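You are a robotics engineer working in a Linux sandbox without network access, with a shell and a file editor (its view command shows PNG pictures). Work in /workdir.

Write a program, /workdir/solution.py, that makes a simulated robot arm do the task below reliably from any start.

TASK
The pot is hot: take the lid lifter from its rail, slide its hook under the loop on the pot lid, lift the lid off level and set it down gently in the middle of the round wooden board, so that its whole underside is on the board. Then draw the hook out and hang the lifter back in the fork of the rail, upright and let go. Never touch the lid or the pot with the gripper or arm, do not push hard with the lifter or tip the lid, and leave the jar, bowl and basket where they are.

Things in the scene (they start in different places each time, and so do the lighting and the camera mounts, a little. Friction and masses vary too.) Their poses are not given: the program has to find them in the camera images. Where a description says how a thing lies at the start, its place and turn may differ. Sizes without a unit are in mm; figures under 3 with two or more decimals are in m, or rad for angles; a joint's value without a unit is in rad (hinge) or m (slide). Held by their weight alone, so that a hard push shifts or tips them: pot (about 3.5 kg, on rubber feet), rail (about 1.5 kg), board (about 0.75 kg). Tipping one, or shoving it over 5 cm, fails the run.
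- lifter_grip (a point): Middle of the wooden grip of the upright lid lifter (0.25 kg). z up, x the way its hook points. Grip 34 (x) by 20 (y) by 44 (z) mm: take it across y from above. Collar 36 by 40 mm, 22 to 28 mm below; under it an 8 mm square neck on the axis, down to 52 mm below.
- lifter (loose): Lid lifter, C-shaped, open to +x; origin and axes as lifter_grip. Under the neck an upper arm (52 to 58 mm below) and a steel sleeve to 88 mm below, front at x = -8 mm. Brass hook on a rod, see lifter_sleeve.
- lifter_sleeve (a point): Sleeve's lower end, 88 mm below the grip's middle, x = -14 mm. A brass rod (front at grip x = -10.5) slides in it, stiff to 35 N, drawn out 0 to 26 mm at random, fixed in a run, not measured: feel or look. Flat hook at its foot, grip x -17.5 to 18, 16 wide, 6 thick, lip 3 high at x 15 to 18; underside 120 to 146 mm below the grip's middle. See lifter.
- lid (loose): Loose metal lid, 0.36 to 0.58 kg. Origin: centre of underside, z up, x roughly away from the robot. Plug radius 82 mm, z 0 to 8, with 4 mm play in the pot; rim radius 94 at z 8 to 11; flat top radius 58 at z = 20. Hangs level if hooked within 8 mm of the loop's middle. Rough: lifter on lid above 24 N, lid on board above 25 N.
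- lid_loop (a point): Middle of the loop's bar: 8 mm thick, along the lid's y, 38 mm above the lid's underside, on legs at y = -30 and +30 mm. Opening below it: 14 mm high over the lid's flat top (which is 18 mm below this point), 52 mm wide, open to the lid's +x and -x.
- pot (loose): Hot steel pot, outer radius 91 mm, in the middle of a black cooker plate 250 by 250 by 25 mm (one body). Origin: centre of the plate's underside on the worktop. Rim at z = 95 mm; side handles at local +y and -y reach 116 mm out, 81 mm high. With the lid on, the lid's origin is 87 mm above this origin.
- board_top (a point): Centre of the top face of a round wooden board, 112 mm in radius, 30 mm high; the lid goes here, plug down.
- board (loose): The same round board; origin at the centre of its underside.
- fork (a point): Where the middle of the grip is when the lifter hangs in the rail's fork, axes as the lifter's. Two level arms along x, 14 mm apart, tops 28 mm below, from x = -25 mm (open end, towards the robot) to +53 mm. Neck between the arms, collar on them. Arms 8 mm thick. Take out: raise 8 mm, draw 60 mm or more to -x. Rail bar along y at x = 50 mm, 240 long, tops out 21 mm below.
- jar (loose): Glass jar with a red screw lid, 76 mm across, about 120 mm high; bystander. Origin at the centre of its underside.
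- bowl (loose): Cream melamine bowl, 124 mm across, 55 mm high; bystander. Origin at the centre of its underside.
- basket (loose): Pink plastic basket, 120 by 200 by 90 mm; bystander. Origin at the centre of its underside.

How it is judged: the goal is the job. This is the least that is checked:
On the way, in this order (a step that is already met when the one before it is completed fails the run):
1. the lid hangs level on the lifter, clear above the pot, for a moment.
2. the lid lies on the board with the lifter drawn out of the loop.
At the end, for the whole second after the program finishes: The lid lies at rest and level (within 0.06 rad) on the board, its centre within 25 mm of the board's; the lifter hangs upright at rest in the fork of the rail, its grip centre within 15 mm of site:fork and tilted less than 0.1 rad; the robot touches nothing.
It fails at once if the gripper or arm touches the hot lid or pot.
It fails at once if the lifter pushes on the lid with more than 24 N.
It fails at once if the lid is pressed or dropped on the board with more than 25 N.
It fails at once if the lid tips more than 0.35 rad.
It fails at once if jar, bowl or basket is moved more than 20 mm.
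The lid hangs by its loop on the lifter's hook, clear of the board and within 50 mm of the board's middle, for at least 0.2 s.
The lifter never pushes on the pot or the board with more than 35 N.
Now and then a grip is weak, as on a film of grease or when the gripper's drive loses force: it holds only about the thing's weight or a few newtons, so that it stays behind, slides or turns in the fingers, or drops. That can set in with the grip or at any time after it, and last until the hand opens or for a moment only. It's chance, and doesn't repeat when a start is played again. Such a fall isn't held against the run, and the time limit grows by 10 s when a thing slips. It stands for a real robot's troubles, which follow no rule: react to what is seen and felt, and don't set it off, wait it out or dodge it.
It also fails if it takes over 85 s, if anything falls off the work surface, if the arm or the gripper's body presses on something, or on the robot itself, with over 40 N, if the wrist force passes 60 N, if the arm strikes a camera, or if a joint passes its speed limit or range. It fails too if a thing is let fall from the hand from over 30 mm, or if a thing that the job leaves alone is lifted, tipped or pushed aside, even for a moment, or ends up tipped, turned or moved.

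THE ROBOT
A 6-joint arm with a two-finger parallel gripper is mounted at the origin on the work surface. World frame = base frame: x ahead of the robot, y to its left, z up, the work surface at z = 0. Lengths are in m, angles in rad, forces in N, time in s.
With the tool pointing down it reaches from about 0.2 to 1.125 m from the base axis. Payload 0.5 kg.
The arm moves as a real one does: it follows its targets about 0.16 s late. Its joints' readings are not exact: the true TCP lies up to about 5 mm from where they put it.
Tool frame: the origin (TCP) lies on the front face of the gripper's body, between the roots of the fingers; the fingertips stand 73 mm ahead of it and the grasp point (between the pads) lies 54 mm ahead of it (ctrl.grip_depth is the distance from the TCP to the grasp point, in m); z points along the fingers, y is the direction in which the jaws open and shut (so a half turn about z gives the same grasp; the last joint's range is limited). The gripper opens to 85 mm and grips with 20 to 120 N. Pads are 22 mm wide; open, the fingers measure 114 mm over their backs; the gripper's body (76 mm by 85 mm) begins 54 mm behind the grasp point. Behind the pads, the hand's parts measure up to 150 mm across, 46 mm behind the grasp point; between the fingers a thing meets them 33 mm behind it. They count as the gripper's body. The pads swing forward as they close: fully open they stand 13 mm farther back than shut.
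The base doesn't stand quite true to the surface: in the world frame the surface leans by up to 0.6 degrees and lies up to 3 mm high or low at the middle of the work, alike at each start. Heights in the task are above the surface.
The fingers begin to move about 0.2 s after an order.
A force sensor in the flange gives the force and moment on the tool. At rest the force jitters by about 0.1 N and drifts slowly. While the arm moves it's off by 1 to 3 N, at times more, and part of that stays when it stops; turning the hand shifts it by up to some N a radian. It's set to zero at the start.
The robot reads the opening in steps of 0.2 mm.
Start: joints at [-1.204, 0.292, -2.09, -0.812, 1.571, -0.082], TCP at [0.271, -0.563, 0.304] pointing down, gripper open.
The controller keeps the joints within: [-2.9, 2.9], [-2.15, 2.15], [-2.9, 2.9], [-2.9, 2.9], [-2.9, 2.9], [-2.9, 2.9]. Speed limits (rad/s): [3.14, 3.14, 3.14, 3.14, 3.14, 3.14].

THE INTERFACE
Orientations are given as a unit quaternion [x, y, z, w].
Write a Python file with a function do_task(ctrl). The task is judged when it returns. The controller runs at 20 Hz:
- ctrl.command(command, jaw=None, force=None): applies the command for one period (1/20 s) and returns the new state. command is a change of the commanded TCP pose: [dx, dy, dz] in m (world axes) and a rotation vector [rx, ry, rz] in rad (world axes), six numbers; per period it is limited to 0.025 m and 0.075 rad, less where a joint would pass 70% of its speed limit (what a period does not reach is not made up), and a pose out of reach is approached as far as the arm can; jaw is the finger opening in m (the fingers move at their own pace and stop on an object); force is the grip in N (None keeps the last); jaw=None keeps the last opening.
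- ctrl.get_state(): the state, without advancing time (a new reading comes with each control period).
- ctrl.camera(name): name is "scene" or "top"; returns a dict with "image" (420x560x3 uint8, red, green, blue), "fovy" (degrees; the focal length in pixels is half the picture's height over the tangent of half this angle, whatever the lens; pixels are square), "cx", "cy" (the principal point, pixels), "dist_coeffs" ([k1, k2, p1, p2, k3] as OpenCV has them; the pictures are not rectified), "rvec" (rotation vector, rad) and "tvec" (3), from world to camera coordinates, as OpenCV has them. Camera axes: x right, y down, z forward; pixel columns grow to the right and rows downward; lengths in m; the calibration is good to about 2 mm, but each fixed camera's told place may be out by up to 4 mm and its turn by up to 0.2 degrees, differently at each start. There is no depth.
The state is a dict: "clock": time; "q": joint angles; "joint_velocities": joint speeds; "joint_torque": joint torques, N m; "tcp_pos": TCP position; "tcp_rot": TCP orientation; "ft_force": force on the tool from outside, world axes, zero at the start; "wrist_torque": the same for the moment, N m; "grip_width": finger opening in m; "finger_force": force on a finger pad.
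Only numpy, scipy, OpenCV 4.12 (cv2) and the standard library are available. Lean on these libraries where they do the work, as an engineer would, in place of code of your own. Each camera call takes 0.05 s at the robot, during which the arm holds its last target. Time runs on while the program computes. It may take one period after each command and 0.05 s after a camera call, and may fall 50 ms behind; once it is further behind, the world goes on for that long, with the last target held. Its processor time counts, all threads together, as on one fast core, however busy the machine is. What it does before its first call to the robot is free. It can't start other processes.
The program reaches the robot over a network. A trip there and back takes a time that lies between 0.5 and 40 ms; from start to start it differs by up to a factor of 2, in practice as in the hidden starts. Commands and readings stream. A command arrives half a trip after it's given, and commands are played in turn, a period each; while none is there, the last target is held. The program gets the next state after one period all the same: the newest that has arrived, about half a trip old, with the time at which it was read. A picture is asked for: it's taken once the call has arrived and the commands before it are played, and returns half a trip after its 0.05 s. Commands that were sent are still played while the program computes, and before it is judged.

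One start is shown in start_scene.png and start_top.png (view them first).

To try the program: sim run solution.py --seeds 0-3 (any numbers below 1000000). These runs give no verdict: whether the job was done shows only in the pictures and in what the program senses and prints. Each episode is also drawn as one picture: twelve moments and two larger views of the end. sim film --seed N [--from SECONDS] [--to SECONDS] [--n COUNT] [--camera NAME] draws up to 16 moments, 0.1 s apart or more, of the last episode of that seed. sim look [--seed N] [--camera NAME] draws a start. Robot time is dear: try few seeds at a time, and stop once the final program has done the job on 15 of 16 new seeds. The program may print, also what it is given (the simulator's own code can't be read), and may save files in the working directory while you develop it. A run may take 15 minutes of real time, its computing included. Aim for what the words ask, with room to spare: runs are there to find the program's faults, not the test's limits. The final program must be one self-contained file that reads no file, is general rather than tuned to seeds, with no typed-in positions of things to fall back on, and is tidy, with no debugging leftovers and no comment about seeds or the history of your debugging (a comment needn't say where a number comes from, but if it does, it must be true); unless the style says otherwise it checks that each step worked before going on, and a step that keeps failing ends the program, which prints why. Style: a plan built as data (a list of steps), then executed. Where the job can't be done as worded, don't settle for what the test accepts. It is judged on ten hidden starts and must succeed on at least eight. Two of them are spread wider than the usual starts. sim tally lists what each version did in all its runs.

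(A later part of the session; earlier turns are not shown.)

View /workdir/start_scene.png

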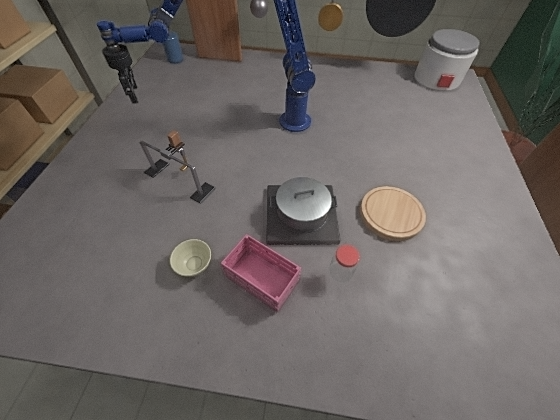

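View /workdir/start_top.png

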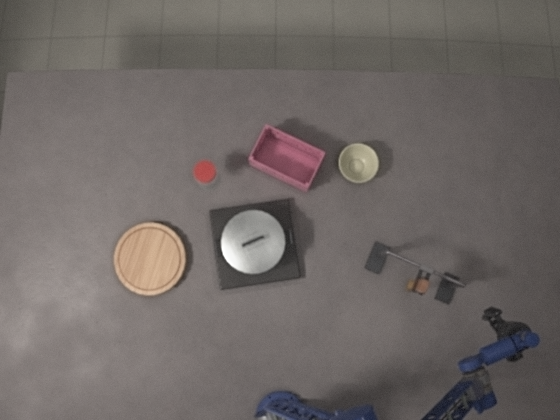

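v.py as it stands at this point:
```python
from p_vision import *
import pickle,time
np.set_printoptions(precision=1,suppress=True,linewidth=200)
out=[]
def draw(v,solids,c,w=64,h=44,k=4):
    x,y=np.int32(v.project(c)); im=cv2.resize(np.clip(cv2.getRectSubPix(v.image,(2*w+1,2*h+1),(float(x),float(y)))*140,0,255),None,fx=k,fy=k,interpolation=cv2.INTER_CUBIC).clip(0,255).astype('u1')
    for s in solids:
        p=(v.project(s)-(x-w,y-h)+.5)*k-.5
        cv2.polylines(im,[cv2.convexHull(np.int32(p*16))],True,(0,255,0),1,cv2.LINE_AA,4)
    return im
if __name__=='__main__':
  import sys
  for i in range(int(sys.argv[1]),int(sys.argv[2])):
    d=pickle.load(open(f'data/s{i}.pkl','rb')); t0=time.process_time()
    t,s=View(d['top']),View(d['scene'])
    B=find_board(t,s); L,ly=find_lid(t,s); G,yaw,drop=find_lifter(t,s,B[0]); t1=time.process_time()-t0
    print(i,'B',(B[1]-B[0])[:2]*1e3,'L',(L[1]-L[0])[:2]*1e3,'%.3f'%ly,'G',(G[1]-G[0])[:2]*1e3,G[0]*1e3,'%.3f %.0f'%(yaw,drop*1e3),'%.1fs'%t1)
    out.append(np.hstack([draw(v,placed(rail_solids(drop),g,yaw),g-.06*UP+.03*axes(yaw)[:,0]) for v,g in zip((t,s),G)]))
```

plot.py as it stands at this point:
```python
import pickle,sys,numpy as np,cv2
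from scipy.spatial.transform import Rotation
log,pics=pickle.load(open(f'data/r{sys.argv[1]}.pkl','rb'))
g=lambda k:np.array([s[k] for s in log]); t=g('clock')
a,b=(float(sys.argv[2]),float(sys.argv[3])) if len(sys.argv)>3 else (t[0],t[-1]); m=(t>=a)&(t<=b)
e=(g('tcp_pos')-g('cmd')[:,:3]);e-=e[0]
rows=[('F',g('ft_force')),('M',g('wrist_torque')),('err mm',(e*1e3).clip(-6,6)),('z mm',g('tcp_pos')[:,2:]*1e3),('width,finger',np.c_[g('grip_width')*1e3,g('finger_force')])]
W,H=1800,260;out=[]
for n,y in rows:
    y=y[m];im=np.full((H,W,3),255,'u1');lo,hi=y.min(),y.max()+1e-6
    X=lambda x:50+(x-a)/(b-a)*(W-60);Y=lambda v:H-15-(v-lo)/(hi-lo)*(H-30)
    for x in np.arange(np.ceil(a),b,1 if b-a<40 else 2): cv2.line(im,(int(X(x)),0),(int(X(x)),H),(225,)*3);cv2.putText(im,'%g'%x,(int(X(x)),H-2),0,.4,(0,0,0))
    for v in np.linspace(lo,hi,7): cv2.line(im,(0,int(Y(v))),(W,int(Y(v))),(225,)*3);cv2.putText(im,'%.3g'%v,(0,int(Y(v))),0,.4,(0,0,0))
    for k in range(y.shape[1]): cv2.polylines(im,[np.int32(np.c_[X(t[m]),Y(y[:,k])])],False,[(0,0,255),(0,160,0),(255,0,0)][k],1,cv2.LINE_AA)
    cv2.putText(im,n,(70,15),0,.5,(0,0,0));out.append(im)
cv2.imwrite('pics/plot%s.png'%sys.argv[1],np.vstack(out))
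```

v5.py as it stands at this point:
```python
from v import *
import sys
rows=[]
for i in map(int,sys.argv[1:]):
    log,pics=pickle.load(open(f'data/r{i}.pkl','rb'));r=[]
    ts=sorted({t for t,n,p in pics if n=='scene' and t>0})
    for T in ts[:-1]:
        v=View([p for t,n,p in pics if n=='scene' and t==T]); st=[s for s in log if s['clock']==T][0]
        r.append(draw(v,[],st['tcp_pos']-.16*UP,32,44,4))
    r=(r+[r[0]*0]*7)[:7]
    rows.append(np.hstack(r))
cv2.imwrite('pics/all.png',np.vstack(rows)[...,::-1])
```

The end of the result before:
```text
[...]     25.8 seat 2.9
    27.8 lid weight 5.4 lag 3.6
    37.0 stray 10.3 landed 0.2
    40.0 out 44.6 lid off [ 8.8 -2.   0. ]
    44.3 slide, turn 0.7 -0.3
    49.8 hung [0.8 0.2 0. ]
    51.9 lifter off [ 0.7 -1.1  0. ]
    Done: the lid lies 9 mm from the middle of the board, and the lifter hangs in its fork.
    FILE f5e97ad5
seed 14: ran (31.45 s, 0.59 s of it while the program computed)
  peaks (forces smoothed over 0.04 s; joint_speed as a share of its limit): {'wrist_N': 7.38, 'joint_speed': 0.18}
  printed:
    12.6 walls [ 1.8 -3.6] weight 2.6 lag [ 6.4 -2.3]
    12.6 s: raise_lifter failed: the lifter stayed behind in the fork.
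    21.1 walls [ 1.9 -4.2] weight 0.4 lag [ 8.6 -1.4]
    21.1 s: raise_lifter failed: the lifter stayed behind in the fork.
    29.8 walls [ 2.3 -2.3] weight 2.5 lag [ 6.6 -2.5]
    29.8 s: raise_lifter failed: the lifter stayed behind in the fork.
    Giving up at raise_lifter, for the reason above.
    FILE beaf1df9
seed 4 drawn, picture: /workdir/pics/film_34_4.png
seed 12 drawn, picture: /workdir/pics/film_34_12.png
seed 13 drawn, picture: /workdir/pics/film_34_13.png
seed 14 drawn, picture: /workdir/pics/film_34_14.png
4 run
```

```bash
cd /workdir; cat > v5.py <<'E'
from v import *
import sys
rows=[]
for i in map(int,sys.argv[1:]):
    log,pics=pickle.load(open(f'data/r{i}.pkl','rb'));r=[]
    ts=sorted({t for t,n,p in pics if n=='scene' and t>0})
    for T in ts:
        v=View([p for t,n,p in pics if n=='scene' and t==T]); st=[s for s in log if s['clock']==T][0]
        im=draw(v,[],st['tcp_pos']-.14*UP,24,36,5);cv2.putText(im,'%d: %.1f'%(i,T),(5,15),0,.5,(255,255,0));r.append(im)
    while r:
        rows.append(np.hstack((r+[r[0]*0]*7)[:7])); r=r[7:]
cv2.imwrite('pics/all.png',np.vstack(rows)[...,::-1])
E
python3 v5.py 4 14 12; python3 plot.py 4 17 33; python3 plot.py 14 7 31
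```

View /workdir/pics/all.png

View /workdir/pics/plot4.png

View /workdir/pics/plot14.png

```bash
cd /workdir; sim film --seed 4 --from 27 --to 33 --n 12
```

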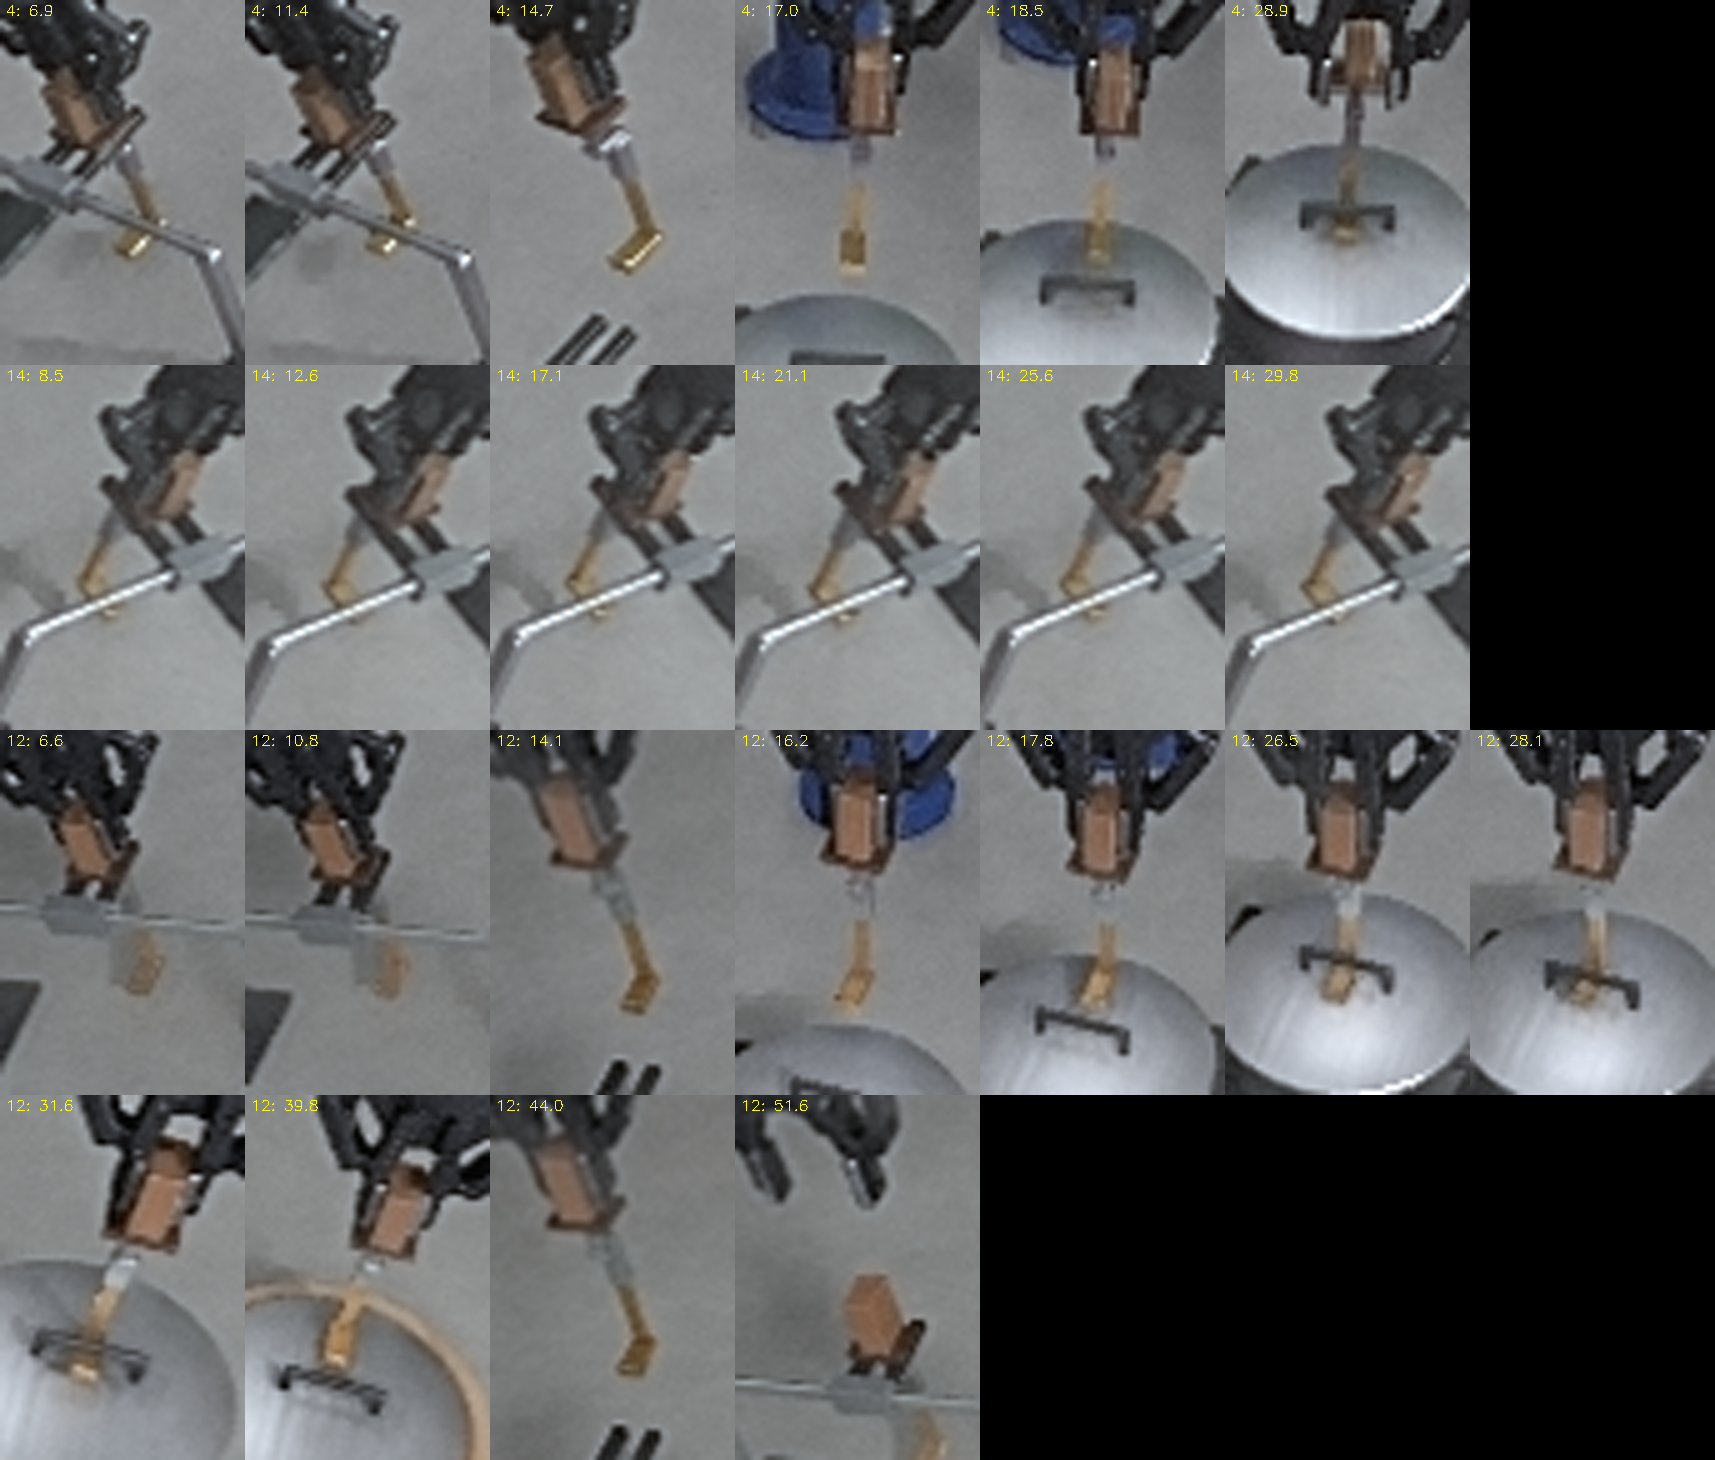

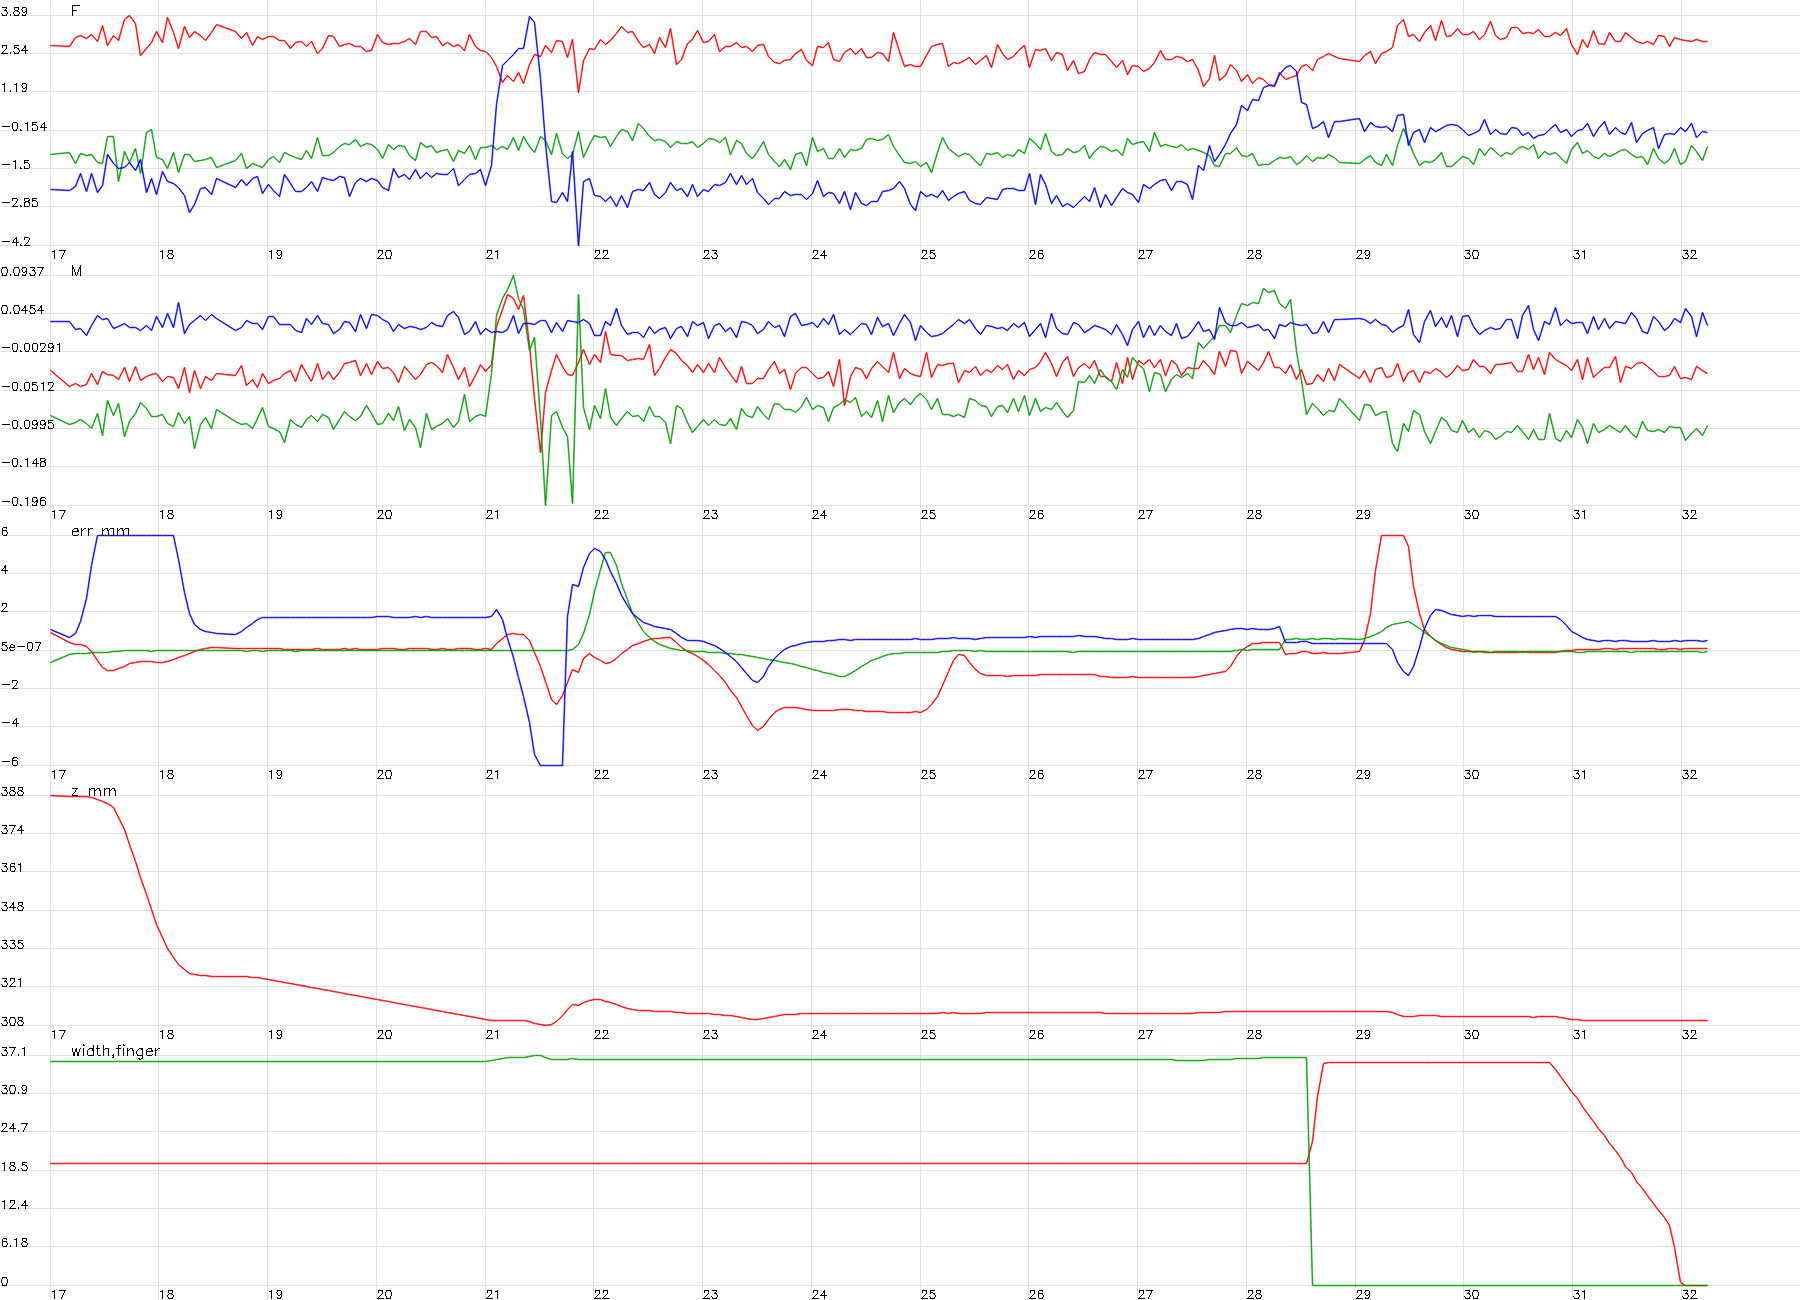

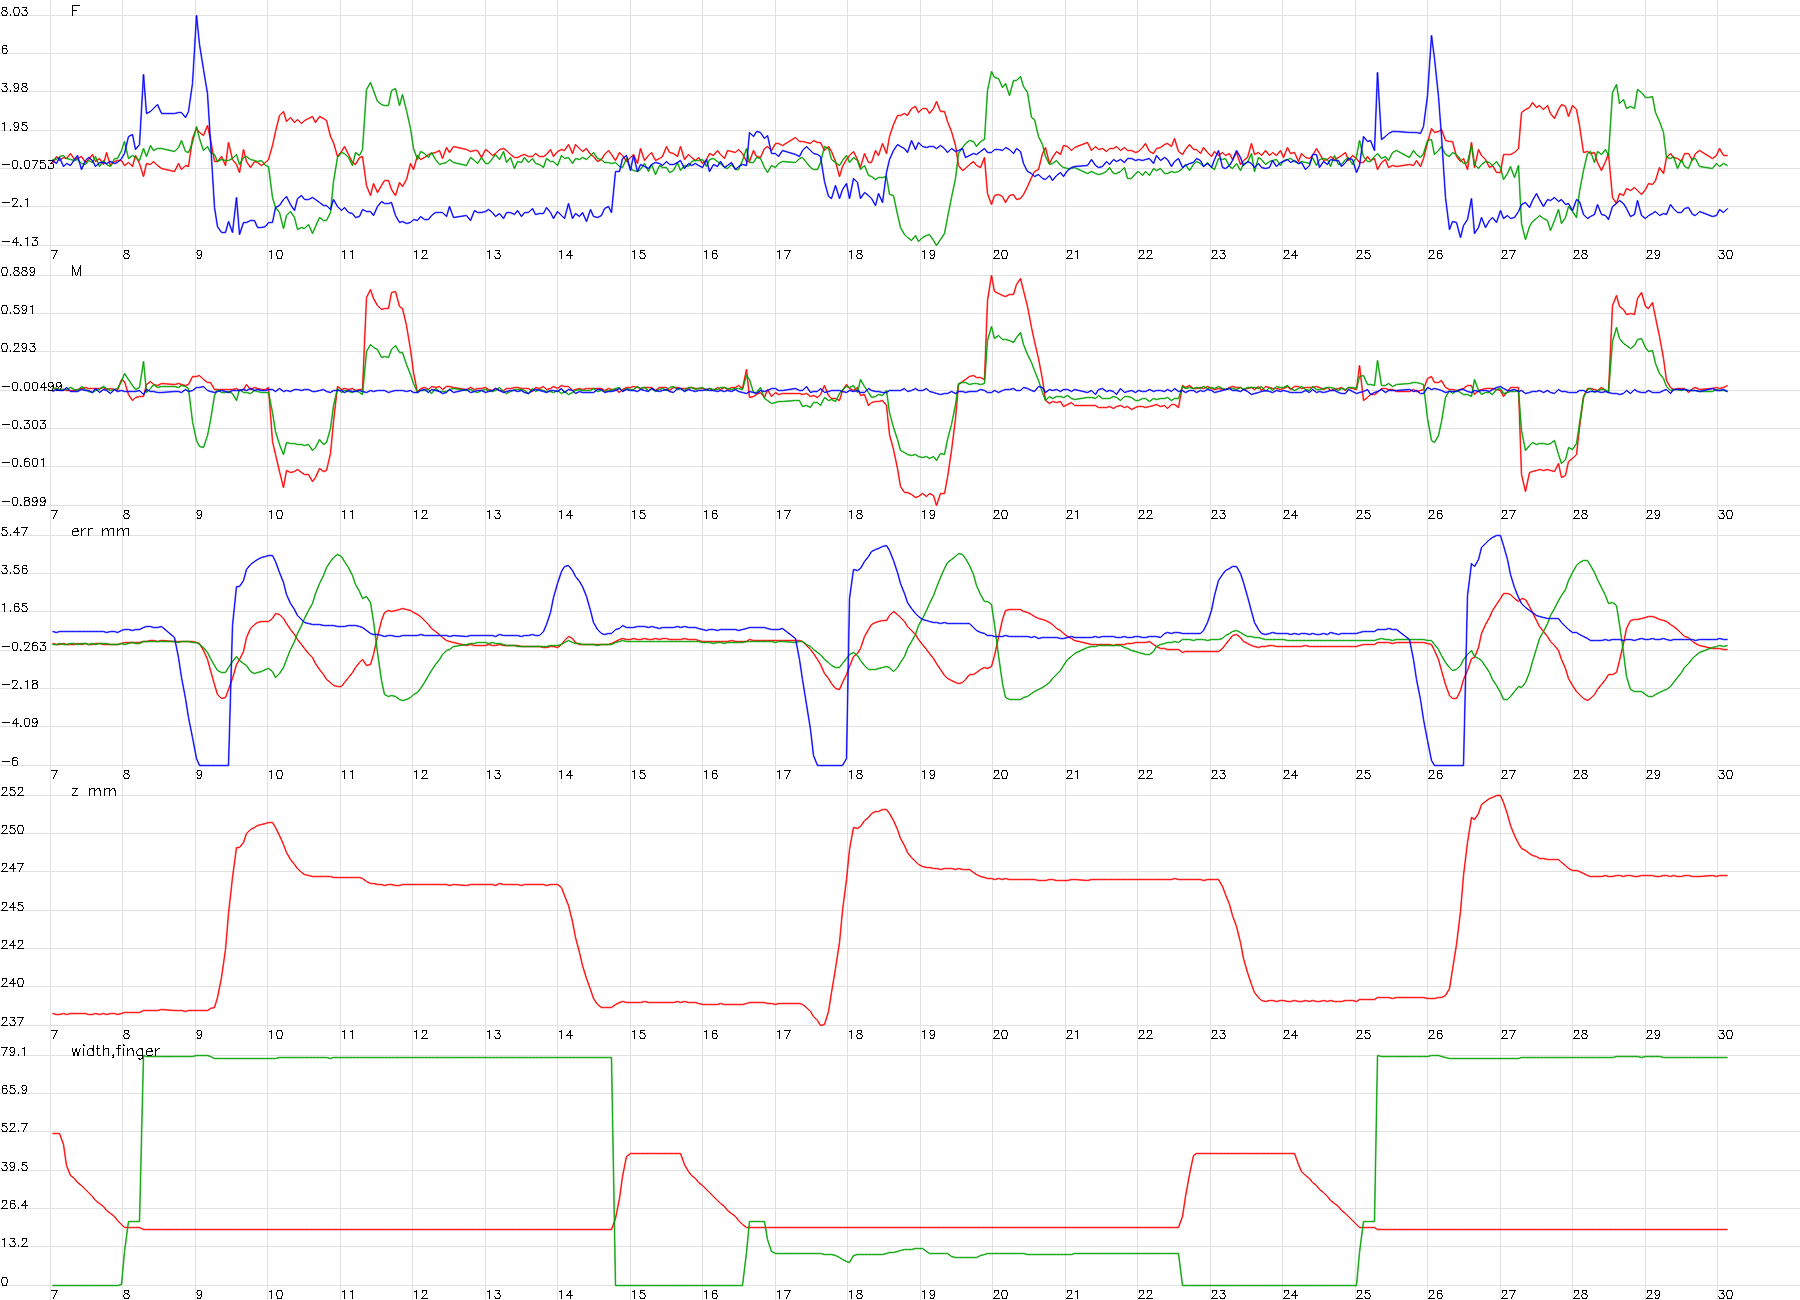

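```text
picture: /workdir/pics/part_0_4.png
```

View /workdir/pics/part_0_4.png

```bash
cd /workdir; python3 plot.py 4 5 18; python3 - <<'E'
import pickle,numpy as np
for i in range(15):
    log,_=pickle.load(open(f'data/r{i}.pkl','rb'))
    f=np.array([s['finger_force'] for s in log]);w=np.array([s['grip_width'] for s in log]);t=np.array([s['clock'] for s in log])
    m=(w<.0215)&(w>.012);k=np.where(m)[0][12:-4]
    print(i,f[k].min().round(1),f[k].max().round(1),w[k].min().round(4),w[k].max().round(4))
E
```

View /workdir/pics/plot4.png

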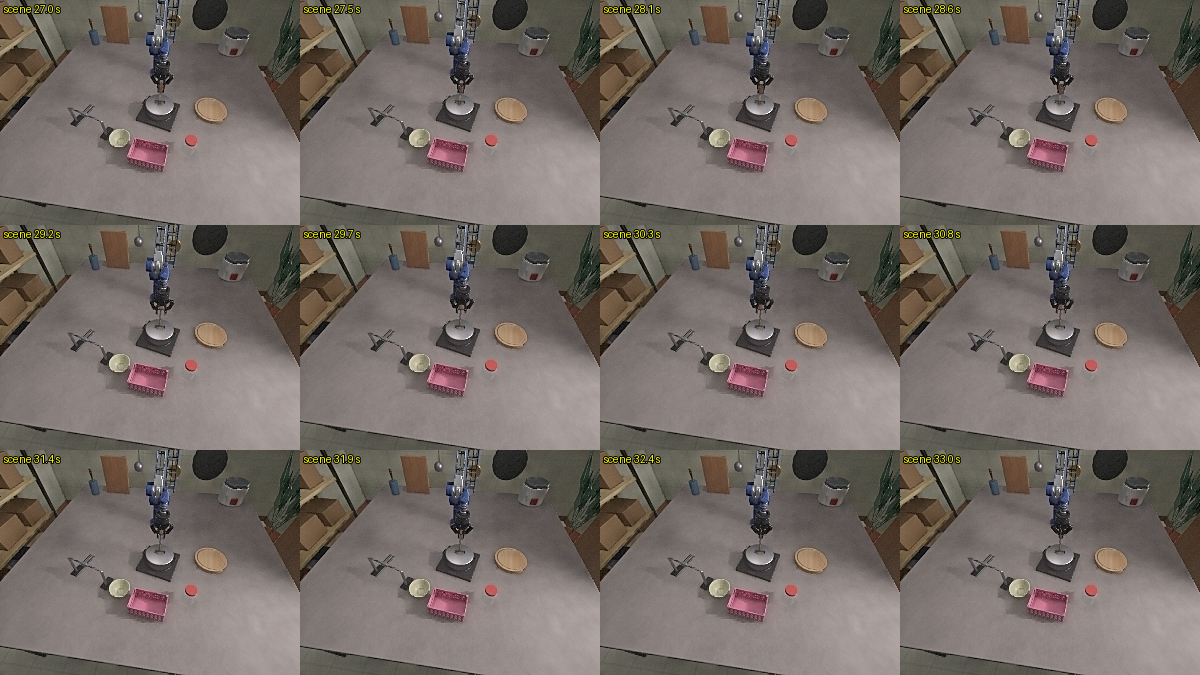

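```text
0 78.0 80.7 0.0192 0.0192
1 78.1 80.5 0.0192 0.0192
2 78.0 80.3 0.0192 0.0192
3 78.0 80.0 0.0192 0.0192
4 0.0 79.2 0.0167 0.0205
5 78.0 79.5 0.0192 0.0192
6 78.0 80.3 0.0192 0.0192
7 78.0 79.8 0.0192 0.0192
8 77.8 80.1 0.0192 0.0192
9 78.0 79.8 0.0192 0.0192
10 78.0 80.2 0.0192 0.0192
11 77.9 79.8 0.0192 0.0192
12 78.0 80.1 0.0192 0.0192
13 78.0 79.8 0.0192 0.0192
14 0.0 79.1 0.0192 0.021
```

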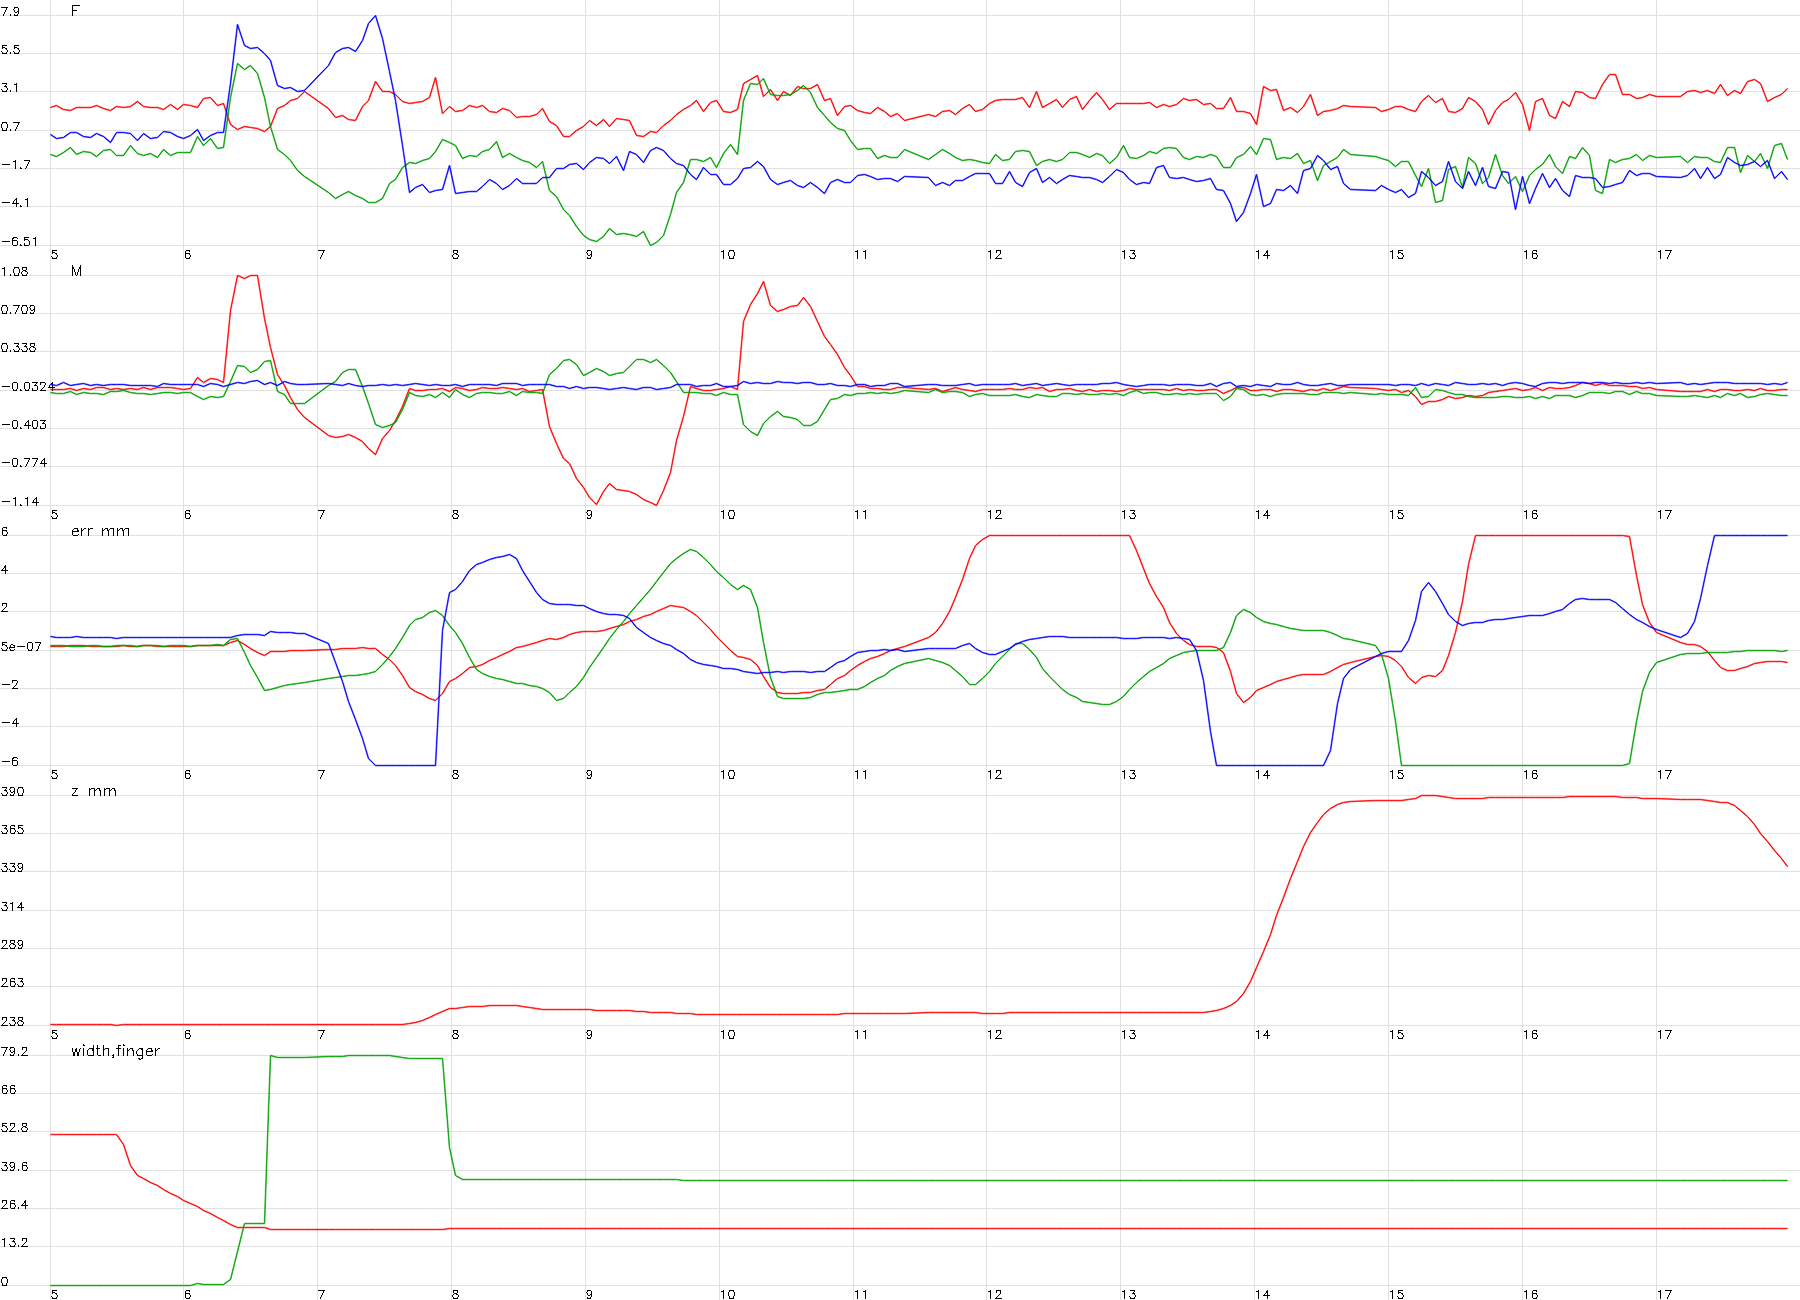

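```bash
cd /workdir; python3 plot.py 12 20 41; python3 - <<'E'
import pickle,numpy as np
from scipy.spatial.transform import Rotation
for i in range(14):
    log,_=pickle.load(open(f'data/r{i}.pkl','rb'));g=lambda k:np.array([s[k] for s in log])
    f,M,w=g('finger_force'),g('wrist_torque'),g('grip_width');k=np.argmax(w<.039)
    j=np.argmax(g('tcp_pos')[k:,2]>.26)+k
    R=Rotation.from_quat(log[k]['tcp_rot']).as_matrix();d=M[j-16:j-6].mean(0)-M[k-8:k+2].mean(0)
    print(i,round(-d@R[:,1]/2.45*1e3,1),end='; ')
print()
log,_=pickle.load(open('data/r12.pkl','rb'))
k=np.argmax([s['finger_force']>5 for s in log]);print([(round(s['grip_width']*1e3,1),round(s['finger_force'],1)) for s in log[k-5:k+10]])
E
```

View /workdir/pics/plot12.png

```text
0 -6.0; 1 -3.4; 2 -0.4; 3 -6.7; 4 -5.6; 5 -18.2; 6 -14.0; 7 -4.4; 8 -16.0; 9 -5.5; 10 -6.0; 11 -4.3; 12 9.7; 13 -7.5; 
[(25.6, 0.0), (24.5, 0.0), (23.4, 0.3), (22.1, 0.0), (21.0, 0.4), (19.8, 11.3), (19.8, 21.9), (19.8, 21.9), (19.8, 21.9), (19.8, 21.9), (19.2, 79.3), (19.2, 78.6), (19.2, 78.6), (19.2, 78.6), (19.2, 78.6)]
```

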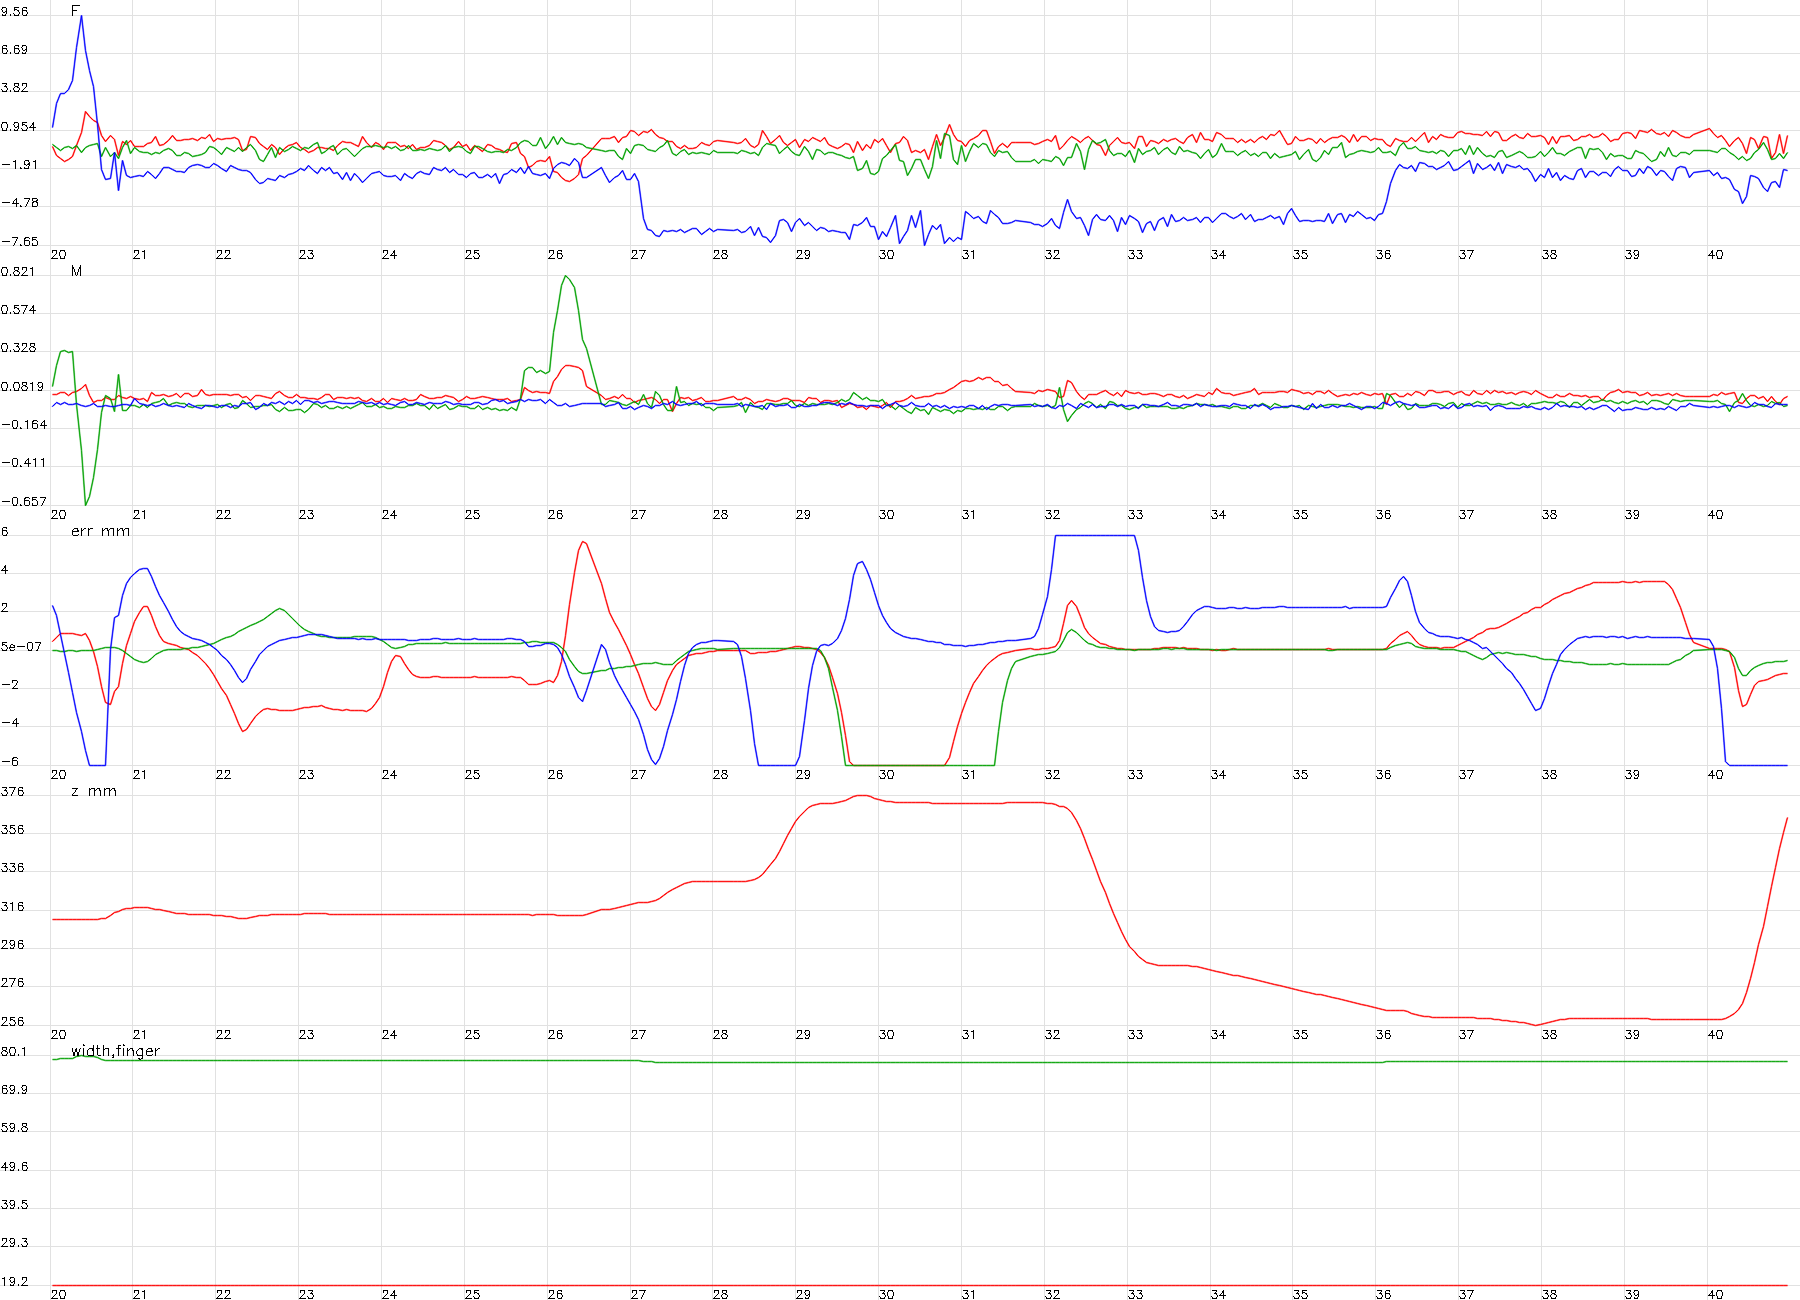

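```bash
cd /workdir; cat > v9.py <<'E'
from v import *
import sys
def place(st):
    R=Rotation.from_quat(st['tcp_rot']).as_matrix();return st['tcp_pos']+.0539*R[:,2]
rows=[]
for i in map(int,sys.argv[1:]):
    log,pics=pickle.load(open(f'data/r{i}.pkl','rb'))
    V=lambda c,T:View([p for t,n,p in pics if n==c and t==T])
    t,s=V('top',0),V('scene',0);L,ly=find_lid(t,s)
    Ts=[T for T in sorted({t for t,n,p in pics if n=='scene' and t>0}) if 23<T<31];r=[]
    for T,dz in zip(Ts,(0,.012)):
        v=V('scene',T);e=L[1]+dz*UP;c=refind_lid(v,e);lp,y=fit_loop(v,c,ly)
        print(i,T,(c-e)*1e3,(lp-e)*1e3,place([st for st in log if st['clock']==T][0])*1e3)
        ring=np.array([c+.094*axes(a)[:,0]+.0095*UP for a in np.linspace(0,6.28,60)])
        r+= [draw(v,[],L[1]+.02*UP,36,32,6),draw(v,[ring],L[1]+.02*UP,36,32,6)]
    rows.append(np.hstack(r))
cv2.imwrite('pics/all.png',np.vstack(rows)[...,::-1])
E
python3 v9.py 12 13
```

View /workdir/pics/all.png

```text
12 26.475 [ 2.4 -0.9  0. ] [ 3.2 -0.9  0. ] [510.8  16.2 259.7]
12 28.0583 [ 6.2 -0.1  0. ] [7.  0.8 0. ] [505.4  17.5 277.3]
13 26.1667 [ 1.6 -0.3  0. ] [ 4.5 -1.4  0. ] [573.6  18.3 255.5]
13 27.75 [ 4.5 -0.4  0. ] [ 6.6 -0.1  0. ] [567.3  18.7 272.8]
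```

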